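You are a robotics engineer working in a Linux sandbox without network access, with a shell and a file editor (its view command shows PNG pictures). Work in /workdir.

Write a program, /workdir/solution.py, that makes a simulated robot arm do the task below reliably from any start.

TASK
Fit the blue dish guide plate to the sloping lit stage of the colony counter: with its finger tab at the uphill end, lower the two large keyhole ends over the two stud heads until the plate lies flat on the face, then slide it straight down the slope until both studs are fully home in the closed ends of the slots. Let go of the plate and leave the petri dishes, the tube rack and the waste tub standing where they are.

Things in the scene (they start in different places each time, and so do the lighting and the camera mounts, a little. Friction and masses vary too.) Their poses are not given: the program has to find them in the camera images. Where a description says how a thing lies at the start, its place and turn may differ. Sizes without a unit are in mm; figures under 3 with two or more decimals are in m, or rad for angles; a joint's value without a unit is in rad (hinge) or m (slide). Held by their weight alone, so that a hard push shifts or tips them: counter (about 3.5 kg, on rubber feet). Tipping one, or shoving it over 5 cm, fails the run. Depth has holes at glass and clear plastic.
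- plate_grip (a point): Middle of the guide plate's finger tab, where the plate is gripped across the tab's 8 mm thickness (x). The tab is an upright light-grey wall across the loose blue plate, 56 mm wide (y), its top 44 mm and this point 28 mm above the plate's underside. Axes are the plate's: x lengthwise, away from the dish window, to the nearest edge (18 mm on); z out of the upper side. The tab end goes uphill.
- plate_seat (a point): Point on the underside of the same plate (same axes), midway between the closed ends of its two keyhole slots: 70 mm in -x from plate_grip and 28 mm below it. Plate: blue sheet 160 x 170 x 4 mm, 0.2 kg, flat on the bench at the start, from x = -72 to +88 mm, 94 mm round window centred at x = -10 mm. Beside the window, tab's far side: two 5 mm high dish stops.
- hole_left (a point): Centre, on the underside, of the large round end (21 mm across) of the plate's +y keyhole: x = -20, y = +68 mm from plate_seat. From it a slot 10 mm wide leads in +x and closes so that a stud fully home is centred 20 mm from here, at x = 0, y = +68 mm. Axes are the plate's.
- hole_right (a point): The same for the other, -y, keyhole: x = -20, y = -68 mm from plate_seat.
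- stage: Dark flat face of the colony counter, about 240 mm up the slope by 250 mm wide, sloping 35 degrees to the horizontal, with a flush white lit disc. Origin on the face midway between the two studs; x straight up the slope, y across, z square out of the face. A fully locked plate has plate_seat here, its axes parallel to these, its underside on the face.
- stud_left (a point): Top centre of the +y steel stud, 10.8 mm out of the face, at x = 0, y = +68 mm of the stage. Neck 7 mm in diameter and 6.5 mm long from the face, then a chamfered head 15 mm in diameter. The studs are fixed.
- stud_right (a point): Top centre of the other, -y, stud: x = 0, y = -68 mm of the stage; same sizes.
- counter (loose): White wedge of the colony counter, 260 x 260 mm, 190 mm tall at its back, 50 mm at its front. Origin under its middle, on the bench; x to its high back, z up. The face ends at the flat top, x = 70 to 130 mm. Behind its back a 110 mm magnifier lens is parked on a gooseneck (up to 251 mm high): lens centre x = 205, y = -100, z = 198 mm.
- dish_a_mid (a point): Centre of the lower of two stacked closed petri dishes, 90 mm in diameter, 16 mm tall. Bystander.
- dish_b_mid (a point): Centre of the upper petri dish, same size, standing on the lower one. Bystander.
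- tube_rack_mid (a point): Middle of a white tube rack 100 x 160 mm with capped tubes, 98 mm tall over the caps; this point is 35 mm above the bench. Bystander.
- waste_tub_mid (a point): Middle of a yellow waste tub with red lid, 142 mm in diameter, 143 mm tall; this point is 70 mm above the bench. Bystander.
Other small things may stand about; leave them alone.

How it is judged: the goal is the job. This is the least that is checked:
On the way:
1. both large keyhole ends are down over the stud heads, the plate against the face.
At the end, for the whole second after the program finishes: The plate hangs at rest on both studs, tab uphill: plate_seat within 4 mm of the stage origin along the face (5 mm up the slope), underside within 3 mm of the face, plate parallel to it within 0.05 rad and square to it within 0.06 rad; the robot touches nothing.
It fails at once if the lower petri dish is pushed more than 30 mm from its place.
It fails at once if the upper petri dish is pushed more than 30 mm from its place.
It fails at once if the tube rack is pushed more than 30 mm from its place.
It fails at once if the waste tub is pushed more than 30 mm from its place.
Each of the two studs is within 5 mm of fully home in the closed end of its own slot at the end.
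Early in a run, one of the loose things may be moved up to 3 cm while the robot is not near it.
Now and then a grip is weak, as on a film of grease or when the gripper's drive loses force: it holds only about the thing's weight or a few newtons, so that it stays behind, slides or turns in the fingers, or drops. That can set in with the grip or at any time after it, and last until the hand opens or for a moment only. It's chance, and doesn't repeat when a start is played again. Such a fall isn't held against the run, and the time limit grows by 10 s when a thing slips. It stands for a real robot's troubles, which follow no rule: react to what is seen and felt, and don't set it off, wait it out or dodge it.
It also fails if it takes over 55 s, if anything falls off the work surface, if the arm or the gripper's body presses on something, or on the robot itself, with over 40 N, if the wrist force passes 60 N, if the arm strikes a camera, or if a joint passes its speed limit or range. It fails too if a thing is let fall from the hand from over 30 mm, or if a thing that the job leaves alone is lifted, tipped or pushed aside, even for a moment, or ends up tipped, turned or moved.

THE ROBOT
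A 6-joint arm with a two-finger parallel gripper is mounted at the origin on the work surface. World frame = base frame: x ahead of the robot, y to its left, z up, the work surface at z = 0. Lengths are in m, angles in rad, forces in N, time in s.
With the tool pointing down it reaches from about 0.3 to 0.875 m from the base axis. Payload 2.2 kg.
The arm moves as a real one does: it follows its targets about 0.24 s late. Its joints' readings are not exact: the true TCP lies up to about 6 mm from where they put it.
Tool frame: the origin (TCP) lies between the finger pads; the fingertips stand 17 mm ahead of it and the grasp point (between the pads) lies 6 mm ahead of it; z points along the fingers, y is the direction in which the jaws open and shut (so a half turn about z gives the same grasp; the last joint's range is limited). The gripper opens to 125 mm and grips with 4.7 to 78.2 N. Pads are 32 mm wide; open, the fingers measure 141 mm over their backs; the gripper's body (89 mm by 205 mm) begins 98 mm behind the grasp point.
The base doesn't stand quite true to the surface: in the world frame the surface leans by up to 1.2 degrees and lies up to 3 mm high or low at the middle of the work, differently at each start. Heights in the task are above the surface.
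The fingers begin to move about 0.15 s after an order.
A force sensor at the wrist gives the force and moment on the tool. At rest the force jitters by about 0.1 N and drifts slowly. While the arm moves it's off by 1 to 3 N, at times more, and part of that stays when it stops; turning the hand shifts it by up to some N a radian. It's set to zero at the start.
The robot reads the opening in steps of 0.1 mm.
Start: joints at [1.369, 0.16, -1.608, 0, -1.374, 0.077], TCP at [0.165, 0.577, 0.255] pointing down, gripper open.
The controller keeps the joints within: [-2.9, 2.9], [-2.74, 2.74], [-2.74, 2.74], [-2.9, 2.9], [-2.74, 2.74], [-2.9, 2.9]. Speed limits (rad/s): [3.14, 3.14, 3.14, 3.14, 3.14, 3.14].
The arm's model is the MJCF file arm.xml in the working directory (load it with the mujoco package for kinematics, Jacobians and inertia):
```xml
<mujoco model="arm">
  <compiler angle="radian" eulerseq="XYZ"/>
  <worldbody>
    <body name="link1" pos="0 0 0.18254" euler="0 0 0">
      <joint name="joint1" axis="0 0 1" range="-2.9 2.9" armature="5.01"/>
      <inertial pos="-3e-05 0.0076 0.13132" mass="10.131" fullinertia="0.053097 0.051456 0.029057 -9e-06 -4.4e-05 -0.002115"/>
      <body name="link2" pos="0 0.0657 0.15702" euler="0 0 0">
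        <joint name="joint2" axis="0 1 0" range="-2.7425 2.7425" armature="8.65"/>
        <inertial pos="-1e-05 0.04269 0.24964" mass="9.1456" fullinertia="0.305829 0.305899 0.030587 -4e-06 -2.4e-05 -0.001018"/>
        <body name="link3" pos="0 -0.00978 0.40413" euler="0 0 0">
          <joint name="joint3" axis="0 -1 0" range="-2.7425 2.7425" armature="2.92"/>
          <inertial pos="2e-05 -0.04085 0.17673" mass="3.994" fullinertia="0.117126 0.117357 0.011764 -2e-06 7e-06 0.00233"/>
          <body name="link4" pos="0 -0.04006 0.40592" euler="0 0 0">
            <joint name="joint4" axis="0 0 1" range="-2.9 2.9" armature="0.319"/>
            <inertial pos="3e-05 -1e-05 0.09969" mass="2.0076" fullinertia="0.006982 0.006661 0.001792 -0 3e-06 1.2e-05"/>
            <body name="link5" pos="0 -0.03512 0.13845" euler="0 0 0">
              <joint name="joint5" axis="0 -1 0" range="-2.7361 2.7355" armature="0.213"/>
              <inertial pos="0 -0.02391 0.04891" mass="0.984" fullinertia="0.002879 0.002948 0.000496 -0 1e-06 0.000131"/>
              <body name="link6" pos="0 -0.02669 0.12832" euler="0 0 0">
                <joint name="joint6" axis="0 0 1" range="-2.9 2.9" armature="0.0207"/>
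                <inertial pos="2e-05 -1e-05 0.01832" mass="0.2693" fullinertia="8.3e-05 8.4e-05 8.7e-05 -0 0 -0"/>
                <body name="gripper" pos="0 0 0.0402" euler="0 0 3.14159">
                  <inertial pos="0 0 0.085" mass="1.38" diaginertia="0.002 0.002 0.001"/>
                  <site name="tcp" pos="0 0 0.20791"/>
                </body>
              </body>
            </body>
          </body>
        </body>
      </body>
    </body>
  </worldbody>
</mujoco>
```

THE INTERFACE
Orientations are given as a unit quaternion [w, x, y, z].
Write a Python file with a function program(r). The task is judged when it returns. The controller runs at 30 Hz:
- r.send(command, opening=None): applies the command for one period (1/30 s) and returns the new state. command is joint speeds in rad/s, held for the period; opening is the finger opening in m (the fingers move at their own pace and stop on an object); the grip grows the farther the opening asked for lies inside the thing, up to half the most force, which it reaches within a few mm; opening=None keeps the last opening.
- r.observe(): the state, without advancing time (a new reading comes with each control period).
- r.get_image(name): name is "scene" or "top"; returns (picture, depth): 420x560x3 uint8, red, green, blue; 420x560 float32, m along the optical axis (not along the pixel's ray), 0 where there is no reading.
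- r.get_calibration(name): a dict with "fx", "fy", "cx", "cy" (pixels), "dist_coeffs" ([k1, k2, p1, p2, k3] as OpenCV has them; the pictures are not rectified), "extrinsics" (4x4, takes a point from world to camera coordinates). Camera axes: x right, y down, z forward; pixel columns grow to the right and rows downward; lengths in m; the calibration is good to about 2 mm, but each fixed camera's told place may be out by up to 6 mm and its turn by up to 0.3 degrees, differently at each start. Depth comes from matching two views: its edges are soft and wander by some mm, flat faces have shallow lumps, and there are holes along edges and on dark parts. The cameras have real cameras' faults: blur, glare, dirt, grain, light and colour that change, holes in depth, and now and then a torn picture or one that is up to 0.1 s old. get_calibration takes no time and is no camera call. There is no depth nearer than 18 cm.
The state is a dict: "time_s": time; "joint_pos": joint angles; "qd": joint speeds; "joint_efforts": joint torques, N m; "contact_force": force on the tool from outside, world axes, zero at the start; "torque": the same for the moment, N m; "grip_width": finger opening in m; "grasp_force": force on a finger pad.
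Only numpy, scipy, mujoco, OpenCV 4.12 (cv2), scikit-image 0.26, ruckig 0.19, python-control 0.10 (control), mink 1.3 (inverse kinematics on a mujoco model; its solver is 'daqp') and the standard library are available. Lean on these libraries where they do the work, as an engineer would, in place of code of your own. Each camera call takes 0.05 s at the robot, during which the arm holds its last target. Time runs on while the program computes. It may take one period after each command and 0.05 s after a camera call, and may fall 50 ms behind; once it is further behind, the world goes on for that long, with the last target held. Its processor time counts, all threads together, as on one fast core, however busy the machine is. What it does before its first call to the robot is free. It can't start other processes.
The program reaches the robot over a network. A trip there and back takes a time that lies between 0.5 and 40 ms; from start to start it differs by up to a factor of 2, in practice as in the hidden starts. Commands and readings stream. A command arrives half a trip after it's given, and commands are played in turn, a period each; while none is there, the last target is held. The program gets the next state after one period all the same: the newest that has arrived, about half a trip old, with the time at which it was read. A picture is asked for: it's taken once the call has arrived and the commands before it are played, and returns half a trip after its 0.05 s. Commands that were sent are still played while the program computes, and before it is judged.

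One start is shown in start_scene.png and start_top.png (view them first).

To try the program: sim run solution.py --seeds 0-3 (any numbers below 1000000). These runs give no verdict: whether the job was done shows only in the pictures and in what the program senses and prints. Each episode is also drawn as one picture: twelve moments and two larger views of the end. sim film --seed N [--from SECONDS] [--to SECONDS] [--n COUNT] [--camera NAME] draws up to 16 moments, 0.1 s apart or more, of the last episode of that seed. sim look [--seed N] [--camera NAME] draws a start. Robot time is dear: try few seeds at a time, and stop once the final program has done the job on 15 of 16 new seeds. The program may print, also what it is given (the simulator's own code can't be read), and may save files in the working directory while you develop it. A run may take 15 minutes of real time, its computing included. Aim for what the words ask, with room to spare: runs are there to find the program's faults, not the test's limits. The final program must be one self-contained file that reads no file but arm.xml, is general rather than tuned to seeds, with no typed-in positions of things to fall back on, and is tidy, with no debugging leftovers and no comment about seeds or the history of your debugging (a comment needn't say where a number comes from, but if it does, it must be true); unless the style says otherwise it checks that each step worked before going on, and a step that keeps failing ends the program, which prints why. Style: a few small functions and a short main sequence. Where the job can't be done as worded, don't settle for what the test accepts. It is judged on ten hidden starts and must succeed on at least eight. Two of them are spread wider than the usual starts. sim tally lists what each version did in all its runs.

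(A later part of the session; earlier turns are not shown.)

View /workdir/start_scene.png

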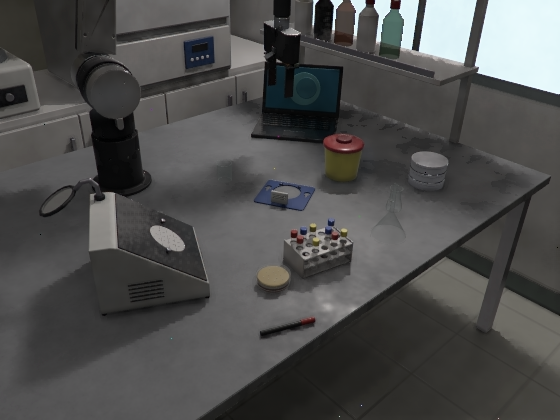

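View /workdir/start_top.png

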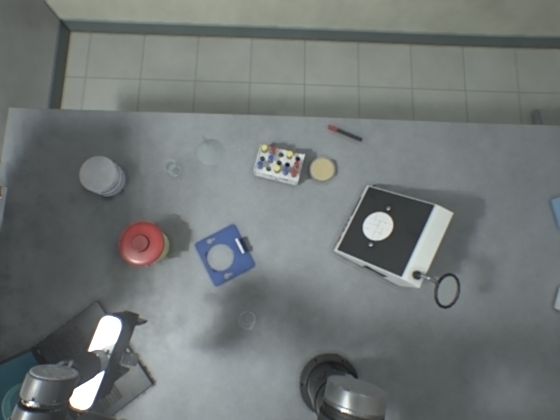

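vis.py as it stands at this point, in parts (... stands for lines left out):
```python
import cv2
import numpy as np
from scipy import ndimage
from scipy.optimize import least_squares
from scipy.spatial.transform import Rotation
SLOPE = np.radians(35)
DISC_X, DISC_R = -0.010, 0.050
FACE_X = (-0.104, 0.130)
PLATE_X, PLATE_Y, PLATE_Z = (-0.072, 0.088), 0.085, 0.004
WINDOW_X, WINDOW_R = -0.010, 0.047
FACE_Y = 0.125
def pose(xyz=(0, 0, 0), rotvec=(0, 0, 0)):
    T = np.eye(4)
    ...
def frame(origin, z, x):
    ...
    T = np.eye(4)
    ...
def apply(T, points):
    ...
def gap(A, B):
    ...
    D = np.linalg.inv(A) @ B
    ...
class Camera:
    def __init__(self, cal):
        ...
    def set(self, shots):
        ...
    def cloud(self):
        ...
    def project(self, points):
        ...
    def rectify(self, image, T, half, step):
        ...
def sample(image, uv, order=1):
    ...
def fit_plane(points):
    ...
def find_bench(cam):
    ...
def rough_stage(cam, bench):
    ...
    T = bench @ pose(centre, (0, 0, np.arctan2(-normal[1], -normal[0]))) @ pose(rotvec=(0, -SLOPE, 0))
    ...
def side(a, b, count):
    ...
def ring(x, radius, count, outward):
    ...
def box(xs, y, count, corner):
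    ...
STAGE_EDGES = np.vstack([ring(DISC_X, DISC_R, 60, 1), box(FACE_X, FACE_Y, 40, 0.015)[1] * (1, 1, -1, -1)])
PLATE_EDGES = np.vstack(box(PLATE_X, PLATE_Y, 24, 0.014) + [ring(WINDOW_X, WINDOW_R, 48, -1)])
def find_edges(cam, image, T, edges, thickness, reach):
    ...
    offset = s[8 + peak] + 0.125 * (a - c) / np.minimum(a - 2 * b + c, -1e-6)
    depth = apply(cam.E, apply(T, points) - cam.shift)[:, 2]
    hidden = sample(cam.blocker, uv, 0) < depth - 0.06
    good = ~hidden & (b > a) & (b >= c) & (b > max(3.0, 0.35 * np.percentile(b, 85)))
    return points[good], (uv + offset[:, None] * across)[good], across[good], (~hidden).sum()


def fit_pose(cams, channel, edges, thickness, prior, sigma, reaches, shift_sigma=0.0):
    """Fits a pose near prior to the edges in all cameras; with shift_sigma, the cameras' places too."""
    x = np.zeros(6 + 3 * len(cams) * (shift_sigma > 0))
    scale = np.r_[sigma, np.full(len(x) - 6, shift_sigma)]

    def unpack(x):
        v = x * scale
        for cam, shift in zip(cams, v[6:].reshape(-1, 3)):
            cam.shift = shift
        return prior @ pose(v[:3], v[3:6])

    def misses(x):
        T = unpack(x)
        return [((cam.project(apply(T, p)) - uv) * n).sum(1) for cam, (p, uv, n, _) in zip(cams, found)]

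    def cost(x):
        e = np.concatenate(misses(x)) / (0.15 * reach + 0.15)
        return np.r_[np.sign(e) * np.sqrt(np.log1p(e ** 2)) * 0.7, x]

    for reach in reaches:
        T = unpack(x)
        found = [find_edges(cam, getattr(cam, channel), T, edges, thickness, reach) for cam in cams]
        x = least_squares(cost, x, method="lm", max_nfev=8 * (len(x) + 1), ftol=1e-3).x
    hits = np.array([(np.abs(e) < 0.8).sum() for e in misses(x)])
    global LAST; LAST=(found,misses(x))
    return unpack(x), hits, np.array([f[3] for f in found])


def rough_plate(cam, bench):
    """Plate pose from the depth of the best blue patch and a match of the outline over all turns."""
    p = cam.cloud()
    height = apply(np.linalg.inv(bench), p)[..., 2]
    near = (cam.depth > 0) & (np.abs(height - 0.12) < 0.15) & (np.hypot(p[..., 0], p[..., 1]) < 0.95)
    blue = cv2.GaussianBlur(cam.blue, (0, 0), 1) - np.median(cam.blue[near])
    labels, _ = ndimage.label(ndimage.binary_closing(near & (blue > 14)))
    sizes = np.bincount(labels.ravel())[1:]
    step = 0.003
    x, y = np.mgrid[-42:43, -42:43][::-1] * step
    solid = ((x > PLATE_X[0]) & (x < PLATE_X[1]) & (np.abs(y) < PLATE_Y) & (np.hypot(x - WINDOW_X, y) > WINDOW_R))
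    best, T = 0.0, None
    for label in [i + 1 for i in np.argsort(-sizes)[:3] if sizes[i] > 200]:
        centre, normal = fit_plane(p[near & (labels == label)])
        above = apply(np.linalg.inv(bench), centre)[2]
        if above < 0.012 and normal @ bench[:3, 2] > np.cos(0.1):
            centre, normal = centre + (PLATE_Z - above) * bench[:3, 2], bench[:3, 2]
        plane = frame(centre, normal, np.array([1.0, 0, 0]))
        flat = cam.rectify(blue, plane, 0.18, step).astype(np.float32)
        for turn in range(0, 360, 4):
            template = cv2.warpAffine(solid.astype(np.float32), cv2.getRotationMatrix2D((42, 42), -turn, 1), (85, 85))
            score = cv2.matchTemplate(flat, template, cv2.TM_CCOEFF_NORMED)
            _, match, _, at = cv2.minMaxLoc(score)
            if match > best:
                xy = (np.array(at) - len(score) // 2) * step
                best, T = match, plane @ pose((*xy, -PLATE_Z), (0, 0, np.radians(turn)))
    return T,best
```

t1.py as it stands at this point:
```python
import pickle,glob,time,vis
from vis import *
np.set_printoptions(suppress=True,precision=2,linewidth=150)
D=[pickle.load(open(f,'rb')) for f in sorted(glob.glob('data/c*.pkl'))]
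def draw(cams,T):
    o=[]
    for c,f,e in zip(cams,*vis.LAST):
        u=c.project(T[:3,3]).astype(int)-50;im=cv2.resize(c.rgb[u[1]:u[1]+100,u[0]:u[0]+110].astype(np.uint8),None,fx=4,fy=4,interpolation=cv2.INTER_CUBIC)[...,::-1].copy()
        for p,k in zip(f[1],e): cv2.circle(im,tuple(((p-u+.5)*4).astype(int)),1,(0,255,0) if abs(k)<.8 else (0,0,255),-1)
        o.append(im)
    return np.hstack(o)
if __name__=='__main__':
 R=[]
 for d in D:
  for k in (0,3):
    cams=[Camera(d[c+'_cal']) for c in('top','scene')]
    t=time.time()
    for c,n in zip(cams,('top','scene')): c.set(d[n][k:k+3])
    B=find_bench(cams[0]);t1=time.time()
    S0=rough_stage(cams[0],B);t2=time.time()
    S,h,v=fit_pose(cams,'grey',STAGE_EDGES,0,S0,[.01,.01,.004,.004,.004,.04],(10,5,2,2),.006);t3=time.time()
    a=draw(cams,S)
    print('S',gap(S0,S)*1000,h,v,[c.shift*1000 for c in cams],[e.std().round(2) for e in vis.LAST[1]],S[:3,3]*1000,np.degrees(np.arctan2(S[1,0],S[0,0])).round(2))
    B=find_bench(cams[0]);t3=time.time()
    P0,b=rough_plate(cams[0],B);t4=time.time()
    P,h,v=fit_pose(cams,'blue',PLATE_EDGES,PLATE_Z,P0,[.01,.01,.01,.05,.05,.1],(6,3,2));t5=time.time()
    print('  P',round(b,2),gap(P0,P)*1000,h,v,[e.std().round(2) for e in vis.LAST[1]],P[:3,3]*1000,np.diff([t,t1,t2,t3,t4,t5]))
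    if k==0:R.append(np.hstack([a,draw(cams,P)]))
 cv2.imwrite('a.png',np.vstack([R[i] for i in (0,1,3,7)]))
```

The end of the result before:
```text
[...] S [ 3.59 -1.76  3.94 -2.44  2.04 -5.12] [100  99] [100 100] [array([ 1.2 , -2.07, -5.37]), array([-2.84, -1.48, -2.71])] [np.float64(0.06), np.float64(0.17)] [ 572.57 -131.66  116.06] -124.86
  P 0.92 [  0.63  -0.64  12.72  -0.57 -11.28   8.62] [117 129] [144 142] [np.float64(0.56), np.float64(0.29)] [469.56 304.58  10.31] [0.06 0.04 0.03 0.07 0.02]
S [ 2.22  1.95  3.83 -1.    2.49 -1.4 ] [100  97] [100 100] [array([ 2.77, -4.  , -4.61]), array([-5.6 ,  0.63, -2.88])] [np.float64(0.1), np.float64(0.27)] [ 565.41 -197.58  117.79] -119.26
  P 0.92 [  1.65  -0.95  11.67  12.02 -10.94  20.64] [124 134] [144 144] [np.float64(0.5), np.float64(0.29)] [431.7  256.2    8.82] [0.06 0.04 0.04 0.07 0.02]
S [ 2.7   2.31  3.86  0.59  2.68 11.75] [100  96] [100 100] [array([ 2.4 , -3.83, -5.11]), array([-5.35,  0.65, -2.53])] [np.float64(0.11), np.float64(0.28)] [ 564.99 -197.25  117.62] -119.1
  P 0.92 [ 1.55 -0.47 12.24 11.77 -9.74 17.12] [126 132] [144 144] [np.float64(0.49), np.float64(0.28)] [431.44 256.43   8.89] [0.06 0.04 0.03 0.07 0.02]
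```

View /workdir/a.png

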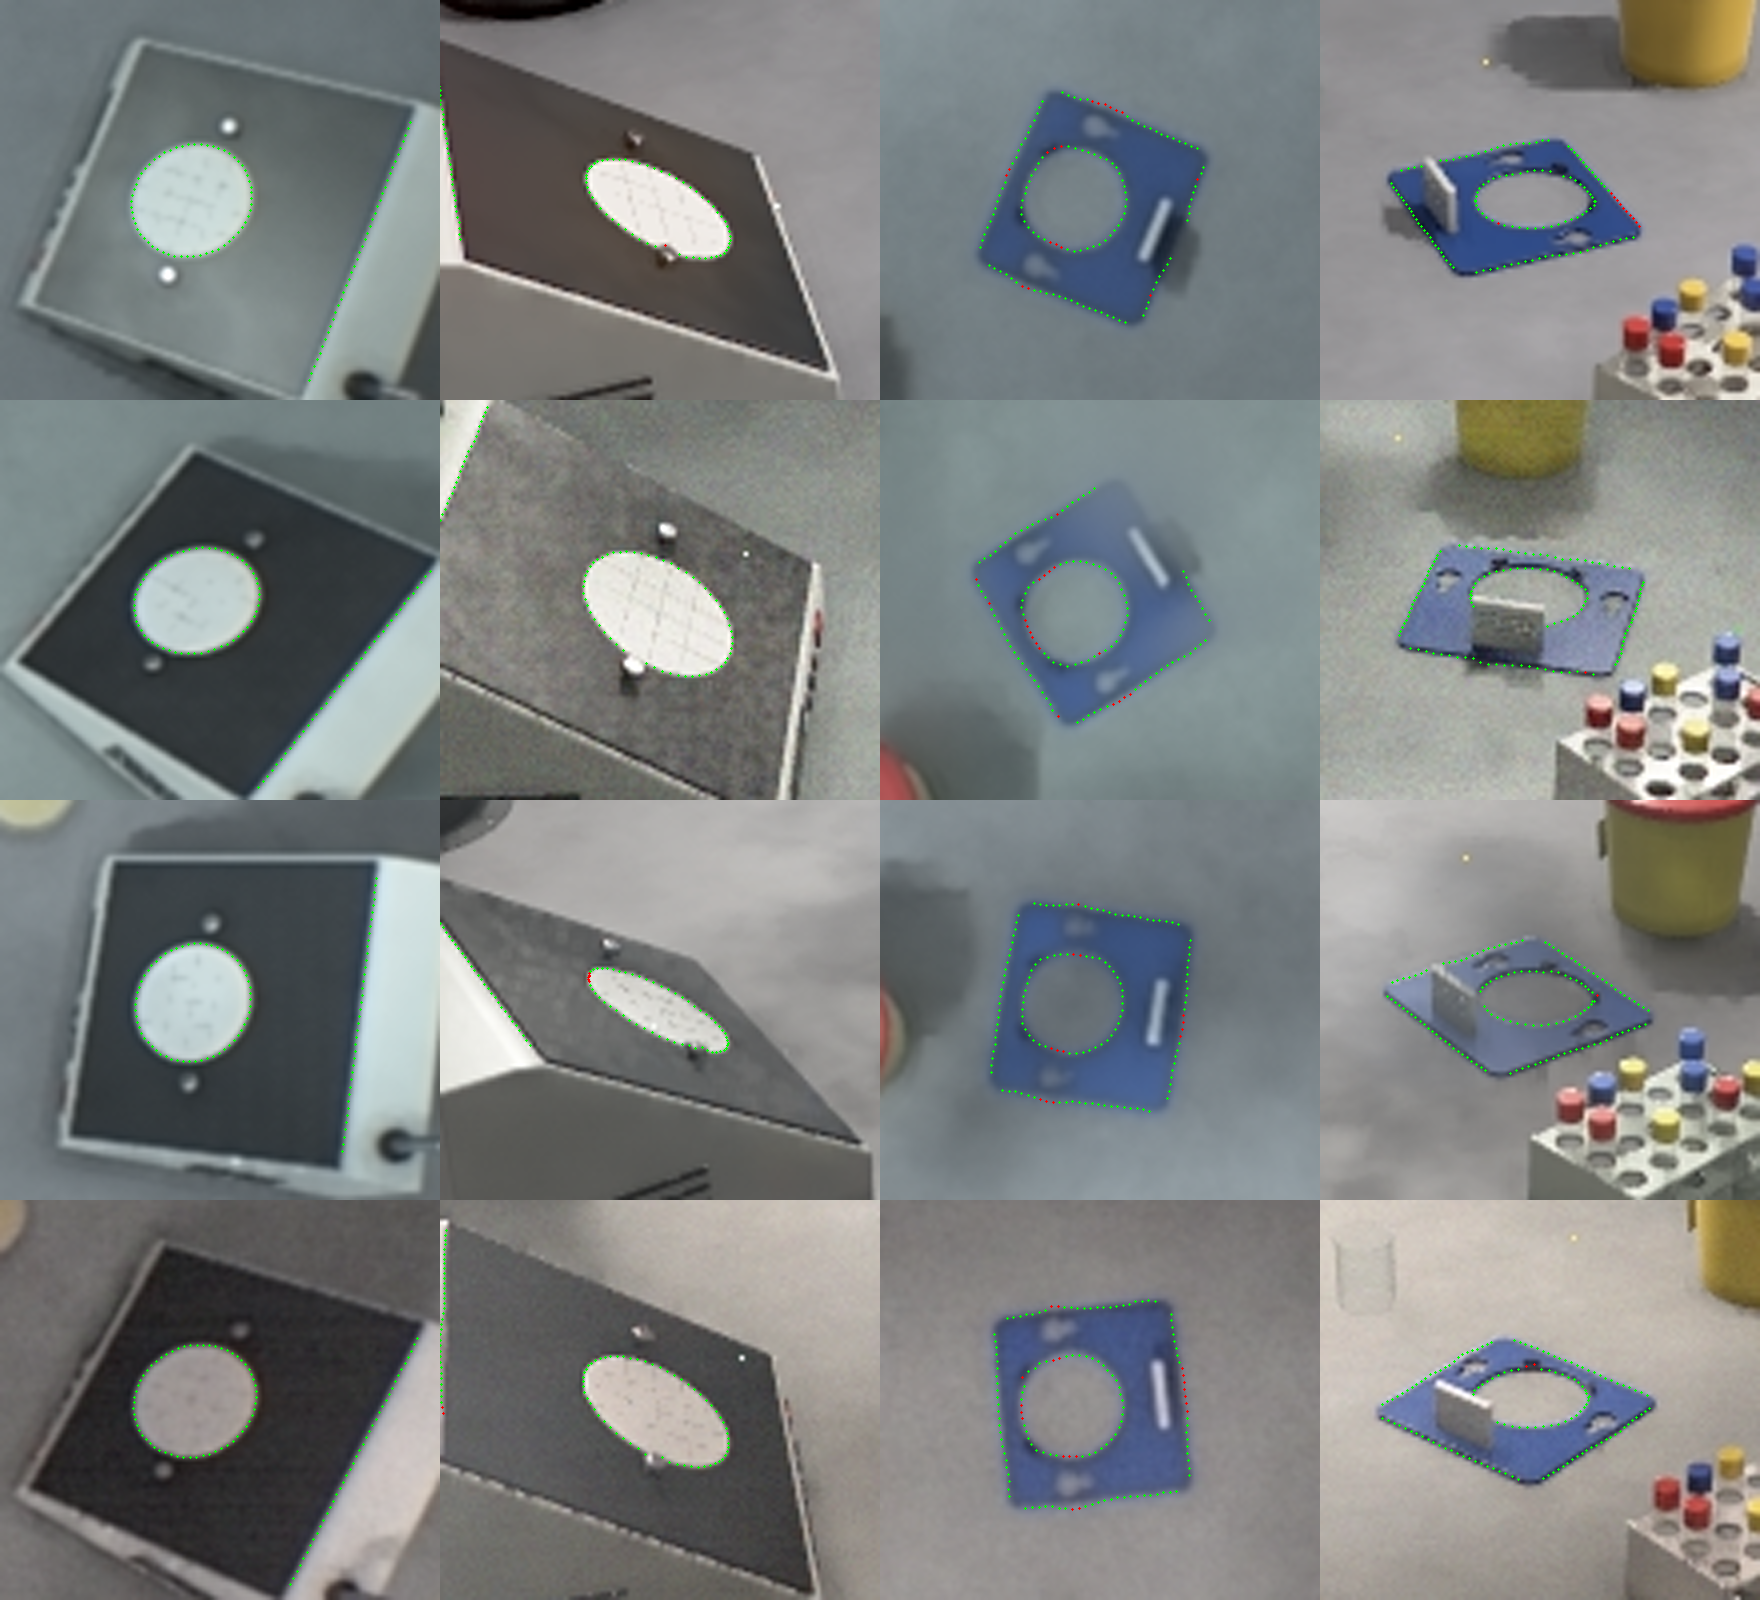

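```bash
cd /workdir; python3 - <<'E'
s=open('vis.py').read()
a=s.index('def fit_pose');b=s.index('def rough_plate')
s=s[:a]+'''def fit_pose(cams, channel, edges, thickness, prior, sigma, reaches, shift_sigma=0.0):
    """Fits a pose near prior to the edges in all cameras, with how far blur has moved each camera's edges.

    With shift_sigma the cameras' places are fitted too. Returns the pose and, for each camera,
    the number of edge points that agree with it and the number that are in view.
    """
    n = len(cams)
    scale = np.r_[sigma, np.full(n, 0.3), np.full(3 * n * (shift_sigma > 0), shift_sigma)]
    x = np.zeros(len(scale))

    def unpack(x):
        v = x * scale
        for cam, shift in zip(cams, v[6 + n:].reshape(-1, 3)):
            cam.shift = shift
        return prior @ pose(v[:3], v[3:6]), v[6:6 + n]

    def misses(x):
        T, blurs = unpack(x)
        return [((cam.project(apply(T, points)) - uv) * across).sum(1) + blur
                for cam, blur, (points, uv, across, _) in zip(cams, blurs, found)]

    def cost(x):
        e = np.concatenate(misses(x)) / (0.2 * reach + 0.2)
        return np.r_[np.sign(e) * np.sqrt(np.log1p(e ** 2)) * 0.7, x]

    for reach in reaches:
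        found = [find_edges(cam, getattr(cam, channel), unpack(x)[0], edges, thickness, reach) for cam in cams]
        x = least_squares(cost, x, method="lm", max_nfev=8 * (len(x) + 1), ftol=1e-3).x
    hits = np.array([(np.abs(e) < 0.8).sum() for e in misses(x)])
    global LAST,BL; LAST=(found,misses(x));BL=unpack(x)[1]
    return unpack(x)[0], hits, np.array([f[3] for f in found])


'''+s[b:]
open('vis.py','w').write(s)
E
sed -i 's/h,v,/h,v,vis.BL,/g; s/^\(.*\)h,v,vis.BL,=/\1h,v=/; s/for k in (0,3)/for k in (0,)/;s/,np.diff(\[t,t1,t2,t3,t4,t5\])//' t1.py; OMP_NUM_THREADS=1 python3 t1.py
cat > mot.py <<'E'
import mink, mujoco, ruckig
DT=1/30
class Arm:
    def __init__(self, r):
        self.r = r
        self.config = mink.Configuration(MODEL)
        self.task = mink.FrameTask("tcp", "site", position_cost=1.0, orientation_cost=0.3, lm_damping=1e-3)
        self.limits = [mink.ConfigurationLimit(MODEL, min_distance_from_limits=0.05)]
        self.state = r.observe()
        self.q = np.array(self.state["joint_pos"])
        self.log=[]
    def fk(self, q):
        self.config.update(q)
        return self.config.get_transform_frame_to_world("tcp", "site").as_matrix()
    def ik(self, T, q, steps=2):
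        self.config.update(q)
        self.task.set_target(mink.SE3.from_matrix(T))
        for _ in range(steps):
            v = mink.solve_ik(self.config, [self.task], 1.0, "daqp", damping=1e-6, limits=self.limits)
            self.config.integrate_inplace(v * min(1.0, 0.3 / (np.abs(v).max() + 1e-9)), 1.0)
        return self.config.q
    def step(self, T=None, opening=None):
        v = np.zeros(6) if T is None else (self.ik(T, self.q) - self.q) / DT
        v *= min(1.0, 2.0 / (np.abs(v).max() + 1e-9))
        self.q = self.q + v * DT
        self.state = self.r.send(v, opening)
        self.log.append((self.q,self.state))
    def wait(self,t,opening=None):
        for _ in range(round(t/DT)): self.step(None,opening)
    def move(self, T, speed=0.35, opening=None):
        start = self.fk(self.q)
        way = gap(start, T)
        length = max(np.linalg.norm(way[:3]), 0.3 * np.linalg.norm(way[3:]), 1e-5)
        order, path = ruckig.InputParameter(1), ruckig.Trajectory(1)
        order.current_position, order.target_position = [0.0], [length]
        order.max_velocity, order.max_acceleration, order.max_jerk = [speed], [0.8], [4.0]
        ruckig.Ruckig(1).calculate(order, path)
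        for t in np.arange(DT, path.duration + DT, DT):
            s = way * path.at_time(min(t, path.duration))[0][0] / length
            self.step(start @ pose(s[:3], s[3:]), opening)
MODEL=mujoco.MjModel.from_xml_path("arm.xml")
E
cat > main1.py <<'E'
import pickle,os
np.set_printoptions(suppress=True,precision=2,linewidth=150)
def program(r):
    arm=Arm(r);N=('top','scene');cams=[Camera(r.get_calibration(n)) for n in N];rec={'cal':[r.get_calibration(n) for n in N],'looks':[],'marks':[]}
    def mark(n): rec['marks'].append((n,len(arm.log)));print(n,round(arm.state['time_s'],2),'lag',gap(arm.fk(arm.q),arm.fk(arm.state['joint_pos']))*1000,arm.state['contact_force'],arm.state['torque'],arm.state['grip_width'],arm.state['grasp_force'])
    def look(n):
        sh=[[r.get_image(c) for _ in range(3)] for c in N]
        for c,s in zip(cams,sh): c.set(s)
        rec['looks'].append((n,sh,arm.state))
    look('start')
    B=find_bench(cams[0]);S=rough_stage(cams[0],B)
    S,h,v=fit_pose(cams,'grey',STAGE_EDGES,0,S,[.01,.01,.004,.004,.004,.04],(10,5,2,2),.006)
    B=find_bench(cams[0]);P,b=rough_plate(cams[0],B)
    P,h,v=fit_pose(cams,'blue',PLATE_EDGES,PLATE_Z,P,[.01,.01,.01,.002,.002,.1],(6,3,2))
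    H=pose((.07,0,.028),(np.radians(22),0,0))@frame(np.array([0,0,.006]),np.array([0,0,-1.]),np.array([0,1.,0]))
    print(arm.ik(P@H,arm.q,50))
    T=P@pose((0,0,.2))@H
    arm.move(T,opening=.04);arm.move(P@pose((0,0,.05))@H);mark('above');arm.wait(.5);mark('above');look('above')
    P2,h,v=fit_pose(cams,'blue',PLATE_EDGES,PLATE_Z,P,[.02,.02,.001,.002,.002,.1],(10,6,3,2));print(gap(P,P2)*1000,h,v);P=P2
    arm.move(P@pose((0,0,.008))@H);arm.wait(.4);mark('pre');f0=arm.state['contact_force'];z=.008
    while z>-.03 and (arm.state['contact_force']-f0)[2]<3:
        z-=.008*DT;arm.step(P@pose((0,0,z))@H)
    mark('touch %.4f'%z);arm.wait(.7);mark('held')
    zt=(np.linalg.inv(P)@arm.fk(arm.state['joint_pos'])@np.linalg.inv(H))[2,3];print(zt)
    arm.move(P@pose((0,0,z+.006))@H);arm.wait(.2);arm.wait(1,0.);mark('grip')
    arm.move(P@pose((0,0,.14))@H);arm.wait(.4);mark('lift');look('lift')
    H=np.linalg.inv(P)@P@pose((0,0,z+.006))@H
    S2,h,v=fit_pose(cams,'grey',STAGE_EDGES,0,S,[.02,.02,.002,.002,.002,.1],(10,5,2,2));print('stage',gap(S,S2)*1000,h,v);S=S2
    arm.move(S@pose((.02,0,.07))@H);arm.move(S@pose((.02,0,.03))@H);arm.wait(.5);mark('hover')
    for k in range(2):
        look('hover');F=arm.fk(arm.state['joint_pos'])
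        Q,h,v=fit_pose(cams,'blue',PLATE_EDGES,PLATE_Z,F@np.linalg.inv(H),[.01,.01,.01,.02,.02,.02],(6,3,2));print('plate',gap(S,Q)*1000,h,v,BL)
        H=np.linalg.inv(Q)@F
        arm.move(S@pose((.02,0,.02))@H);arm.wait(.5);mark('hover')
    look('hover');f0=arm.state['contact_force'];z=.02
    while z>-.01 and np.linalg.norm(arm.state['contact_force']-f0)<3:
        z-=.008*DT;arm.step(S@pose((.02,0,z))@H)
    mark('touch %.4f'%z);arm.wait(.7);mark('held');look('down')
    print(gap(S,arm.fk(arm.state['joint_pos'])@np.linalg.inv(H))*1000)
    rec.update(log=arm.log,S=S,H=H,P=P,shift=[c.shift for c in cams])
    pickle.dump(rec,open('data/m_%d.pkl'%(S[0,3]*1000),'wb'))
E
cat vis.py mot.py main1.py > e1.py; sim run e1.py --seeds 1-3; ls pics data
```

```text
S [ 0.1   3.93  0.62 -0.64  2.86 -0.14] [100  98] [100 100] [-0.13 -0.07] [array([ 4.44, -2.34, -2.24]), array([-6.02,  2.2 ,  1.04])] [np.float64(0.06), np.float64(0.17)] [ 525.4  -210.32  114.6 ] -114.03
  P 0.9 [ 4.13  0.57  2.49  9.23 -6.92 18.13] [118 139] [144 144] [ 0.1 -0.3] [np.float64(0.54), np.float64(0.32)] [474.48 297.44   1.42]
S [ 6.6  -2.87  4.72 -0.08  1.42  9.91] [100  98] [100 100] [ 0.16 -0.04] [array([-1.46, -3.81, -3.42]), array([-0.55,  0.16, -6.69])] [np.float64(0.07), np.float64(0.1)] [ 577.45 -209.17  117.78] -130.99
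  P 0.89 [  4.54  -0.65  12.04  -2.98  -2.64 -31.14] [116 133] [144 143] [ 0.06 -0.08] [np.float64(0.49), np.float64(0.24)] [543.31 342.24  13.2 ]
S [ 2.94 -4.61  3.81 -0.7   1.47 -1.63] [100  99] [100 100] [0.13 0.11] [array([-0.99, -1.17, -7.71]), array([-0.21, -2.91,  0.02])] [np.float64(0.12), np.float64(0.09)] [ 547.1  -204.84  110.68] -128.72
  P 0.91 [  3.98  -0.76  14.79   1.32  -4.15 -13.75] [126 142] [144 144] [ 0.13 -0.26] [np.float64(0.49), np.float64(0.23)] [509.66 262.71   6.55]
S [  6.29   4.29   0.75  -2.12   8.86 -10.55] [100 100] [100 100] [ 0.15 -0.21] [array([ 4.98, -7.2 , -0.41]), array([-6.37,  8.38, -2.25])] [np.float64(0.05), np.float64(0.3)] [ 549.16 -115.63  114.72] -101.18
  P 0.91 [ 1.98  0.64  4.14  8.75 -4.3  12.56] [139 136] [144 144] [ 0.17 -0.14] [np.float64(0.4), np.float64(0.22)] [464.69 351.64   2.57]
S [ 1.58  4.5  -0.35 -0.91  1.87 -5.91] [100  98] [100 100] [ 0.16 -0.04] [array([ 3.54, -4.7 ,  0.28]), array([-4.42,  6.33,  0.07])] [np.float64(0.07), np.float64(0.22)] [ 585.6  -144.04  113.7 ] -122.44
  P 0.89 [ 2.94 -2.75 -0.17  9.29 -8.22 23.15] [108 137] [144 144] [ 0.07 -0.23] [np.float64(0.6), np.float64(0.39)] [396.43 311.57   8.55]
S [ 7.92 -4.38  4.   -1.06  0.82 -5.58] [100 100] [100 100] [0.17 0.19] [array([-2.77, -3.68, -3.29]), array([ 2.12,  0.47, -5.71])] [np.float64(0.1), np.float64(0.11)] [ 594.15 -176.42  115.88] -128.85
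  P 0.91 [ 0.83 -0.53 13.61 -0.35 -5.29 12.98] [128 139] [144 142] [ 0.13 -0.27] [np.float64(0.48), np.float64(0.23)] [432.02 178.42   5.8 ]
S [ 3.41 -2.1   3.64 -0.7   1.74  5.67] [100  99] [100 100] [-0.01  0.  ] [array([ 0.81, -1.58, -4.78]), array([-2.21, -1.77, -2.71])] [np.float64(0.08), np.float64(0.16)] [ 572.4  -131.51  115.48] -124.74
  P 0.92 [ 0.22 -0.66 10.96 -5.16 -5.05 10.21] [124 128] [144 141] [ 0.04 -0.22] [np.float64(0.53), np.float64(0.26)] [469.18 305.26   9.21]
S [ 1.93  1.62  3.23 -0.79  2.44 -1.07] [100  98] [100 100] [0.17 0.03] [array([ 2.4 , -3.02, -3.63]), array([-4.77,  0.18, -2.7 ])] [np.float64(0.08), np.float64(0.27)] [ 565.06 -197.51  117.13] -119.24
  P 0.92 [ 1.88 -0.99  9.81  5.58 -2.11 21.49] [136 134] [144 143] [ 0.12 -0.22] [np.float64(0.49), np.float64(0.24)] [431.29 256.96   7.94]
seed 1: stopped at 21.77 s: the program stopped with an error, or used up its computing time (21.77 s, 0.33 s of it while the program computed)
  peaks (forces smoothed over 0.04 s; joint_speed as a share of its limit): {'wrist_N': 11.64, 'joint_speed': 0.27}
  printed:
    Traceback (most recent call last):
      File "/workdir/e1.py", line 304, in program
        pickle.dump(rec,open('data/m_%d.pkl'%(S[0,3]*1000),'wb'))
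        ~~~~~~~~~~~^^^^^^^^^^^^^^^^^^^^^^^^^^^^^^^^^^^^^^^^^^^^^^
    OSError: [Errno 27] File too large
    [ 0.85  0.06 -2.27 -0.51 -0.67  1.39]
    above 3.67 lag [  4.27   1.07 -10.2   -4.01  -0.19  -2.96] [-1.82  0.24 -1.82] [ 0.07  0.61 -0.02] 0.039936 0.0
    above 4.17 lag [ 1.32 -0.43 -0.73  0.79  2.47 -1.26] [-1.45  0.26 -0.26] [ 0.06  0.56 -0.  ] 0.039936 0.0
    [-0.35 -0.7  -0.35  0.65 -0.18 -6.94] [ 63 134] [ 70 140]
    pre 5.57 lag [ 1.28 -0.41 -0.72  0.74  2.15 -1.45] [-1.16  0.28  0.15] [ 0.08  0.56 -0.01] 0.039936 0.0
    touch -0.0101 7.83 lag [ 1.72 -0.26 -2.09  0.1   2.01 -1.85] [-3.09 -0.4   3.81] [-0.01  0.63 -0.03] 0.039936 1.8686643730120522
    held 8.53 lag [ 2.5  -1.07 -1.39  0.86  4.23 -2.38] [-4.03 -1.85 11.12] [-0.32  0.32 -0.15] 0.039936 5.46569934168474
    -0.007908425893314149
    grip 10.1 lag [ 0.62  0.19 -0.   -0.35  1.13 -1.07] [-1.44  0.18 -2.85] [-0.02  0.82 -0.03] 0.007808 39.066975116729736
    lift 11.6 lag [ 0.27  0.53  0.86 -1.37  1.3  -1.35] [-1.36  0.23 -2.81] [0.01 0.83 0.  ] 0.007808 39.06705915927887
    stage [-0.01  0.04  0.08 -0.59  1.81  0.18] [100 100] [100 100]
    hover 15.01 lag [ 1.1   0.55 -0.48 -1.29  2.26 -0.97] [-1.29  0.55 -2.22] [ 1.22  0.6  -0.02] 0.007808 39.069095849990845
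    plate [13.01  4.78 33.68 10.91  9.38 -5.68] [ 60 125] [ 69 132] [ 0.22 -0.14]
    hover 16.32 lag [ 0.94  0.46 -0.2  -1.3   1.95 -1.03] [-1.3   0.75 -2.22] [ 1.22  0.56 -0.03] 0.007808 39.09973740577698
    plate [ 20.17  -2.31  16.85 -56.87  -0.25  -4.64] [ 57 126] [ 64 134] [ 0.21 -0.17]
    hover 17.65 lag [ 0.74  0.56 -0.04 -1.39  1.2  -1.09] [-1.37  0.5  -2.51] [ 1.22  0.69 -0.02] 0.007808 39.09930109977722
    touch -0.0024 20.76 lag [ 2.57  0.87 -2.27 -1.68  3.52 -1.74] [-1.75  2.23  0.29] [1.14 0.4  0.15] 0.007808 39.10141110420227
    held 21.46 lag [ 3.56  0.83 -1.66 -1.37  6.53 -1.8 ] [-2.77  7.45  6.94] [1.01 0.4  0.17] 0.007808 39.11420524120331
    [20.82  2.65  0.49  6.54 -1.93  1.14]
seed 2: stopped at 22.98 s: the program stopped with an error, or used up its computing time (22.98 s, 0.37 s of it while the program computed)
  peaks (forces smoothed over 0.04 s; joint_speed as a share of its limit): {'wrist_N': 13.25, 'joint_speed': 0.25}
  printed:
    Traceback (most recent call last):
      File "/workdir/e1.py", line 304, in program
        pickle.dump(rec,open('data/m_%d.pkl'%(S[0,3]*1000),'wb'))
        ~~~~~~~~~~~^^^^^^^^^^^^^^^^^^^^^^^^^^^^^^^^^^^^^^^^^^^^^^
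    OSError: [Errno 27] File too large
    [ 0.68  0.02 -2.32 -0.54 -0.65  1.42]
    above 3.79 lag [ 11.09  -5.6  -16.56   8.26   8.1    1.96] [-0.81 -0.23 -1.47] [ 0.11  0.65 -0.01] 0.039936 0.0
    above 4.29 lag [ 8.12 -7.11 -6.89 12.98 10.62  3.72] [-0.34 -0.3  -0.39] [ 0.09  0.61 -0.  ] 0.039936 0.0
    [-0.01 -0.64 -0.27  0.19 -0.19 -1.83] [ 56 141] [ 63 144]
    pre 5.75 lag [ 8.3  -7.72 -6.47 12.92 10.37  3.48] [-0.46 -0.56 -0.32] [0.08 0.61 0.  ] 0.039936 0.0
    touch -0.0232 9.65 lag [ 9.01 -7.91 -7.54 12.1  10.43  2.9 ] [-2.19 -0.74  4.22] [-0.15  0.67 -0.07] 0.040063999999999995 2.2485115077006412
    held 10.35 lag [ 9.75 -8.35 -6.75 11.86 12.53  1.84] [-4.72 -1.37 12.58] [-0.71  0.62 -0.25] 0.040063999999999995 6.519543371707677
    -0.012436984103276462
    grip 11.92 lag [ 7.77 -7.49 -5.51 11.79  9.6   3.27] [-0.51 -0.32 -2.16] [0.05 0.79 0.01] 0.007808 38.99451434612274
    lift 13.45 lag [ 6.35 -4.9  -6.04 10.81  9.21  3.48] [-0.62 -0.44 -2.4 ] [ 0.05  0.77 -0.  ] 0.007808 38.99392247200012
    stage [-22.31 -10.04  14.74  -0.2    0.47   0.09] [100  98] [100 100]
    hover 16.76 lag [ 8.25  1.14 -7.04  7.06 11.64  9.67] [-0.52 -0.19 -2.11] [ 1.21 -0.03  0.  ] 0.007808 39.000765681266785
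    plate [16.67  0.34 30.88  5.1  10.95 -6.42] [ 68 135] [ 75 137] [ 0.15 -0.18]
    hover 17.97 lag [ 7.95  1.22 -6.58  6.53 11.15  9.54] [-0.39 -0.12 -2.33] [ 1.21  0.   -0.01] 0.007808 39.00017559528351
    plate [20.93  5.79 30.16 11.88 11.32 -5.76] [ 64 135] [ 74 138] [ 0.12 -0.17]
    hover 18.93 lag [ 8.11  1.29 -6.44  7.29 11.62  9.69] [-0.43 -0.02 -2.05] [ 1.2   0.   -0.01] 0.007808 38.99869680404663
    touch -0.0019 21.98 lag [ 9.69  0.99 -8.86  7.22 12.58 10.13] [-0.01  1.37  1.26] [ 1.48 -0.01 -0.04] 0.007808 39.0957909822464
    held 22.68 lag [ 9.32  1.03 -7.08  7.18 13.2  11.11] [1.8  2.78 5.63] [ 1.55 -0.35  0.02] 0.007936 39.40341532230377
    [20.72  6.82  9.   13.22 10.86 -7.52]
seed 3: stopped at 22.61 s: the program stopped with an error, or used up its computing time (22.61 s, 0.38 s of it while the program computed)
  peaks (forces smoothed over 0.04 s; joint_speed as a share of its limit): {'wrist_N': 13.62, 'joint_speed': 0.29}
  printed:
    Traceback (most recent call last):
      File "/workdir/e1.py", line 304, in program
        pickle.dump(rec,open('data/m_%d.pkl'%(S[0,3]*1000),'wb'))
        ~~~~~~~~~~~^^^^^^^^^^^^^^^^^^^^^^^^^^^^^^^^^^^^^^^^^^^^^^
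    OSError: [Errno 27] File too large
    [ 0.83  0.02 -2.34 -0.59 -0.71  1.63]
    above 3.83 lag [  8.56  -5.19 -14.14   4.76   4.21   0.52] [ 0.21 -0.16 -1.27] [ 0.16  0.64 -0.01] 0.039936 0.0
    above 4.33 lag [ 5.22 -6.94 -4.54  9.94  5.78  2.39] [-0.21 -0.56 -0.11] [ 0.16  0.61 -0.02] 0.039936 0.0
    [ 0.53 -0.38 -0.01  0.63 -0.3   0.51] [ 49 140] [ 63 144]
    pre 5.78 lag [ 5.24 -7.34 -4.19  9.8   5.61  2.14] [ 0.15 -0.57 -0.  ] [0.14 0.6  0.  ] 0.039936 0.0
    touch -0.0203 9.32 lag [ 5.83 -7.37 -5.29  9.07  5.74  1.74] [-1.99 -1.1   4.39] [ 0.02  0.61 -0.06] 0.039936 2.2416220859332725
    held 10.02 lag [ 6.6  -8.21 -4.57  9.76  8.08  1.23] [-3.84 -1.88 12.98] [-0.34  0.34 -0.14] 0.039936 6.465610532432038
    -0.012871836776560806
    grip 11.58 lag [ 4.33 -6.74 -3.08  8.32  4.44  2.1 ] [-0.14 -0.38 -2.64] [ 0.12  0.84 -0.  ] 0.007808 39.099200963974
    lift 13.12 lag [ 4.13 -4.98 -3.6   7.58  4.83  2.15] [-0.14 -0.35 -2.72] [ 0.12  0.83 -0.01] 0.007808 39.09862160682678
    stage [-0.01 -0.02 -0.    0.01  0.62  0.17] [100  98] [100 100]
    hover 16.62 lag [ 7.8   1.46 -4.07  1.06  9.76  5.4 ] [ 0.05 -0.37 -2.33] [1.27 0.35 0.03] 0.007808 39.09851431846619
    plate [19.59  5.25 32.36 22.02  1.44 -2.8 ] [ 47 133] [ 74 137] [ 0.15 -0.24]
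    hover 17.79 lag [ 7.41  1.53 -3.77  0.7   9.43  5.11] [ 0.08 -0.13 -2.42] [1.27 0.34 0.02] 0.007808 39.097920656204224
    plate [21.83  6.57 27.11  6.39  3.03 -2.93] [ 49 135] [ 67 138] [ 0.11 -0.28]
    hover 18.83 lag [ 7.44  1.97 -3.43  0.67  8.55  6.2 ] [ 0.36 -0.36 -2.5 ] [1.29 0.34 0.03] 0.007808 39.098315834999084
    touch 0.0003 21.61 lag [ 9.18  1.41 -5.78  1.19 10.9   5.89] [-0.29  1.29  0.4 ] [1.42 0.15 0.12] 0.007808 39.10931646823883
    held 22.31 lag [ 8.96  1.57 -4.04  1.02 11.83  6.32] [2.02 2.52 5.31] [ 1.23 -0.6   0.37] 0.007936 39.137754924595356
    [21.53  7.52  7.56 11.84  3.22 -5.52]
seed 1 drawn, picture: /workdir/pics/film_11_1.png
seed 2 drawn, picture: /workdir/pics/film_11_2.png
seed 3 drawn, picture: /workdir/pics/film_11_3.png
3 run
data:
c0_937.pkl
c1_930.pkl
c2_934.pkl
c3_932.pkl
c4_3386.pkl
c5_3383.pkl
c6_3392.pkl
c7_3389.pkl
m_525.pkl
m_549.pkl
m_555.pkl

pics:
film_11_1.png
film_11_2.png
film_11_3.png
```

View /workdir/pics/film_11_1.png

```bash
cd /workdir; ls -la data; python3 - <<'E'
import pickle,io,glob
for f in glob.glob('data/m_*'):
    u=pickle._Unpickler(open(f,'rb'))
    try: u.load()
    except Exception as e: print(type(e))
    L=[v for v in u.memo.values() if isinstance(v,tuple) and len(v)==3 and isinstance(v[0],str) and v[0] in('start','above','lift','hover','down')]
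    cal=[v for v in u.memo.values() if isinstance(v,dict) and 'fx' in v]
    print(f,[l[0] for l in L],len(cal))
    pickle.dump((cal,L),open(f.replace('m_','r_'),'wb'))
E
```

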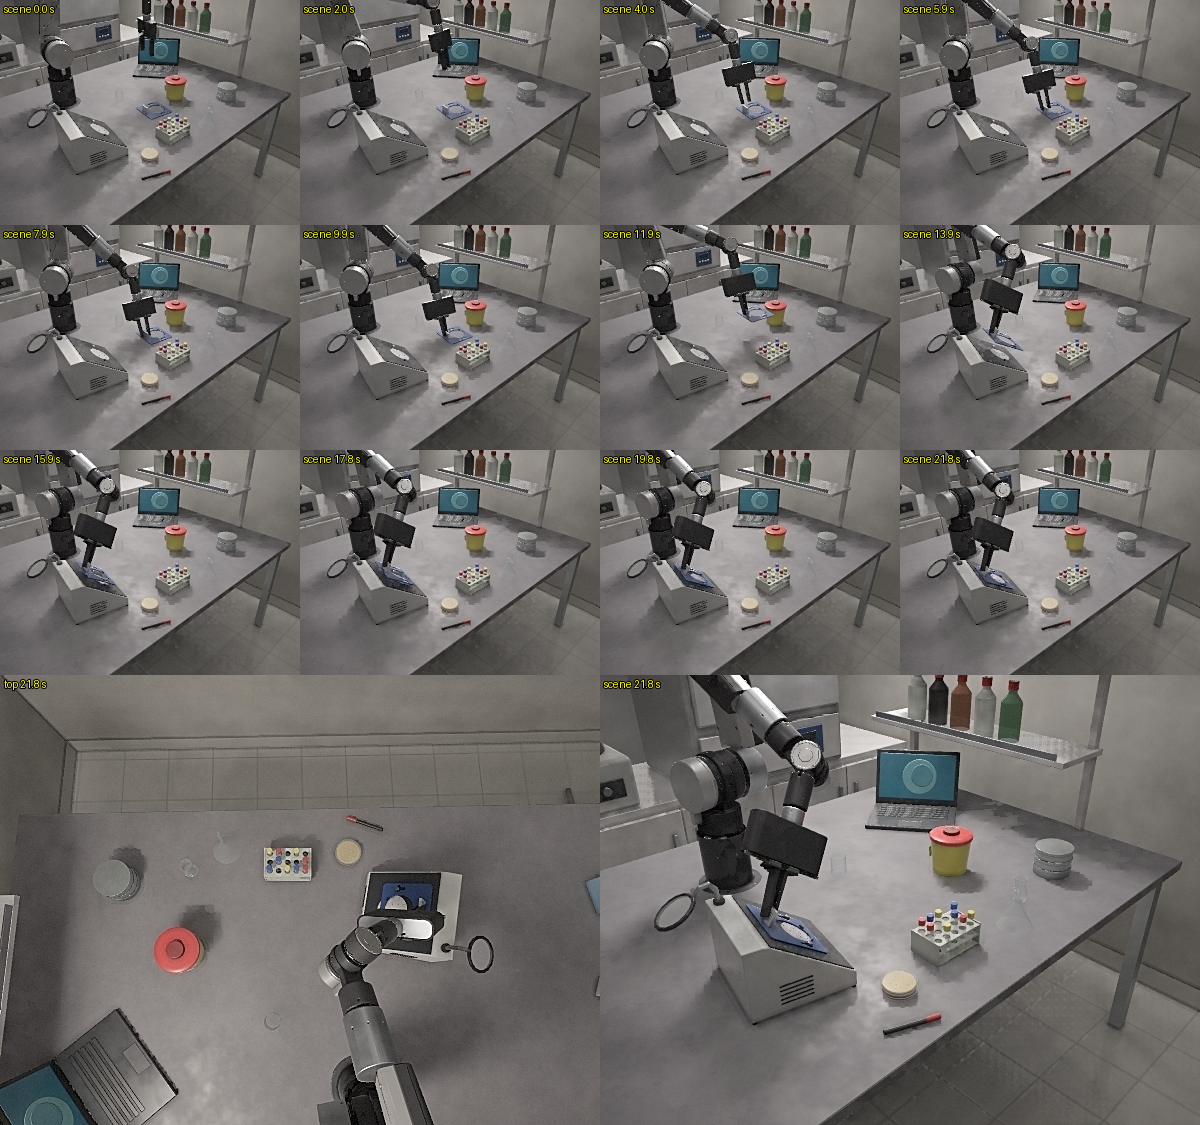

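```text
total 351016
drwxr-xr-x 2 agent agent     4096 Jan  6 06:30 .
drwxr-xr-x 4 agent agent     4096 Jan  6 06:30 ..
-rw-r--r-- 1 agent agent 19759259 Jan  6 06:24 c0_937.pkl
-rw-r--r-- 1 agent agent 19759259 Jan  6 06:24 c1_930.pkl
-rw-r--r-- 1 agent agent 19759259 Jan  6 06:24 c2_934.pkl
-rw-r--r-- 1 agent agent 19759259 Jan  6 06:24 c3_932.pkl
-rw-r--r-- 1 agent agent 19759259 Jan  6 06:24 c4_3386.pkl
-rw-r--r-- 1 agent agent 19759259 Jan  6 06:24 c5_3383.pkl
-rw-r--r-- 1 agent agent 19759259 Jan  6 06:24 c6_3392.pkl
-rw-r--r-- 1 agent agent 19759259 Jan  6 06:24 c7_3389.pkl
-rw-r--r-- 1 agent agent 67108864 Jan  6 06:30 m_525.pkl
-rw-r--r-- 1 agent agent 67108864 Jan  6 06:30 m_549.pkl
-rw-r--r-- 1 agent agent 67108864 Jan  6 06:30 m_555.pkl
<class 'EOFError'>
data/m_549.pkl ['start', 'above', 'lift', 'hover', 'hover', 'hover'] 2
<class 'EOFError'>
data/m_525.pkl ['start', 'above', 'lift', 'hover', 'hover', 'hover'] 2
<class 'EOFError'>
data/m_555.pkl ['start', 'above', 'lift', 'hover', 'hover', 'hover'] 2
```

```bash
cd /workdir; rm data/m_*; cat vis.py mot.py > lib.py; sed -i '1i import vis' lib.py; cat > t3.py <<'E'
import pickle,glob,time,vis,mujoco
from vis import *
from t1 import draw
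m=mujoco.MjModel.from_xml_path('arm.xml');d=mujoco.MjData(m)
def fk(q):
    d.qpos[:]=q;mujoco.mj_kinematics(m,d);T=np.eye(4);T[:3,:3]=d.site_xmat[0].reshape(3,3);T[:3,3]=d.site_xpos[0];return T
H=pose((.07,0,.028),(np.radians(22),0,0))@frame(np.array([0,0,.006]),np.array([0,0,-1.]),np.array([0,1.,0]))
R=[]
for f in sorted(glob.glob('data/r_*')):
    cal,L=pickle.load(open(f,'rb'));cams=[Camera(c) for c in cal]
    def st(i):
        for c,s in zip(cams,L[i][1]):c.set(s)
    st(2);B=find_bench(cams[0]);S=rough_stage(cams[0],B)
    S,h,v=fit_pose(cams,'grey',STAGE_EDGES,0,S,[.01,.01,.004,.004,.004,.04],(10,5,2,2),.006);print(f,h,v)
    row=[]
    for i in (3,4,5):
        st(i);F=fk(L[i][2]['joint_pos'])
        Q,h,v=fit_pose(cams,'blue',PLATE_EDGES,PLATE_Z,F@np.linalg.inv(H),[.01,.01,.01,.02,.02,.02],(8,4,2,2));print(gap(S,Q)*1000,gap(F@np.linalg.inv(H),Q)*1000,h,v,vis.BL)
        if i>3:row.append(draw(cams,Q))
    R.append(np.hstack(row))
cv2.imwrite('a.png',np.vstack(R))
E
python3 t3.py
```

View /workdir/a.png

```text
data/r_525.pkl [100  98] [100 100]
[19.52  5.53 32.29 16.37  1.77 -0.07] [-1.7  -0.86  9.61 12.44 -1.74  1.81] [ 47 133] [ 74 137] [ 0.15 -0.24]
[21.78  6.84 27.06 -0.02  3.43 -0.31] [-1.33 -0.35 10.36  8.64 -1.11  3.29] [ 49 135] [ 67 138] [ 0.12 -0.29]
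[21.72  6.46 26.13  3.44  1.9  -5.53] [-1.51 -0.41 10.41  9.95 -2.47  0.66] [ 48 134] [ 68 137] [ 0.16 -0.27]
data/r_549.pkl [100 100] [100 100]
[13.05  4.74 33.74 11.76 11.53 -6.55] [-7.71  3.96  6.93  8.66 10.98 -6.21] [ 60 125] [ 69 132] [ 0.22 -0.14]
[ 20.23  -2.38  16.91 -56.7    1.26  -3.63] [ -8.03   0.83   3.35 -50.87  11.85  -9.16] [ 58 126] [ 64 134] [ 0.22 -0.16]
[20.71  0.86 20.36 -1.43  0.13  3.99] [ -8.     1.09   3.41 -53.68  12.34  -6.52] [ 63 126] [ 65 133] [ 0.21 -0.15]
data/r_555.pkl [100  98] [100 100]
[16.49 -0.33 30.02 13.46 11.31 -8.36] [-4.22 -5.4   7.63 -6.49  0.99 -0.08] [ 68 135] [ 75 137] [ 0.16 -0.18]
[20.77  5.13 29.37 20.61 11.59 -7.74] [-4.23 -5.19  8.02 -5.4   2.57  0.43] [ 64 135] [ 74 138] [ 0.12 -0.17]
[ 20.94   5.19  28.66  20.29  11.66 -10.1 ] [-4.12 -5.16  7.7  -5.48  3.5  -1.55] [ 59 136] [ 76 138] [ 0.05 -0.17]
```

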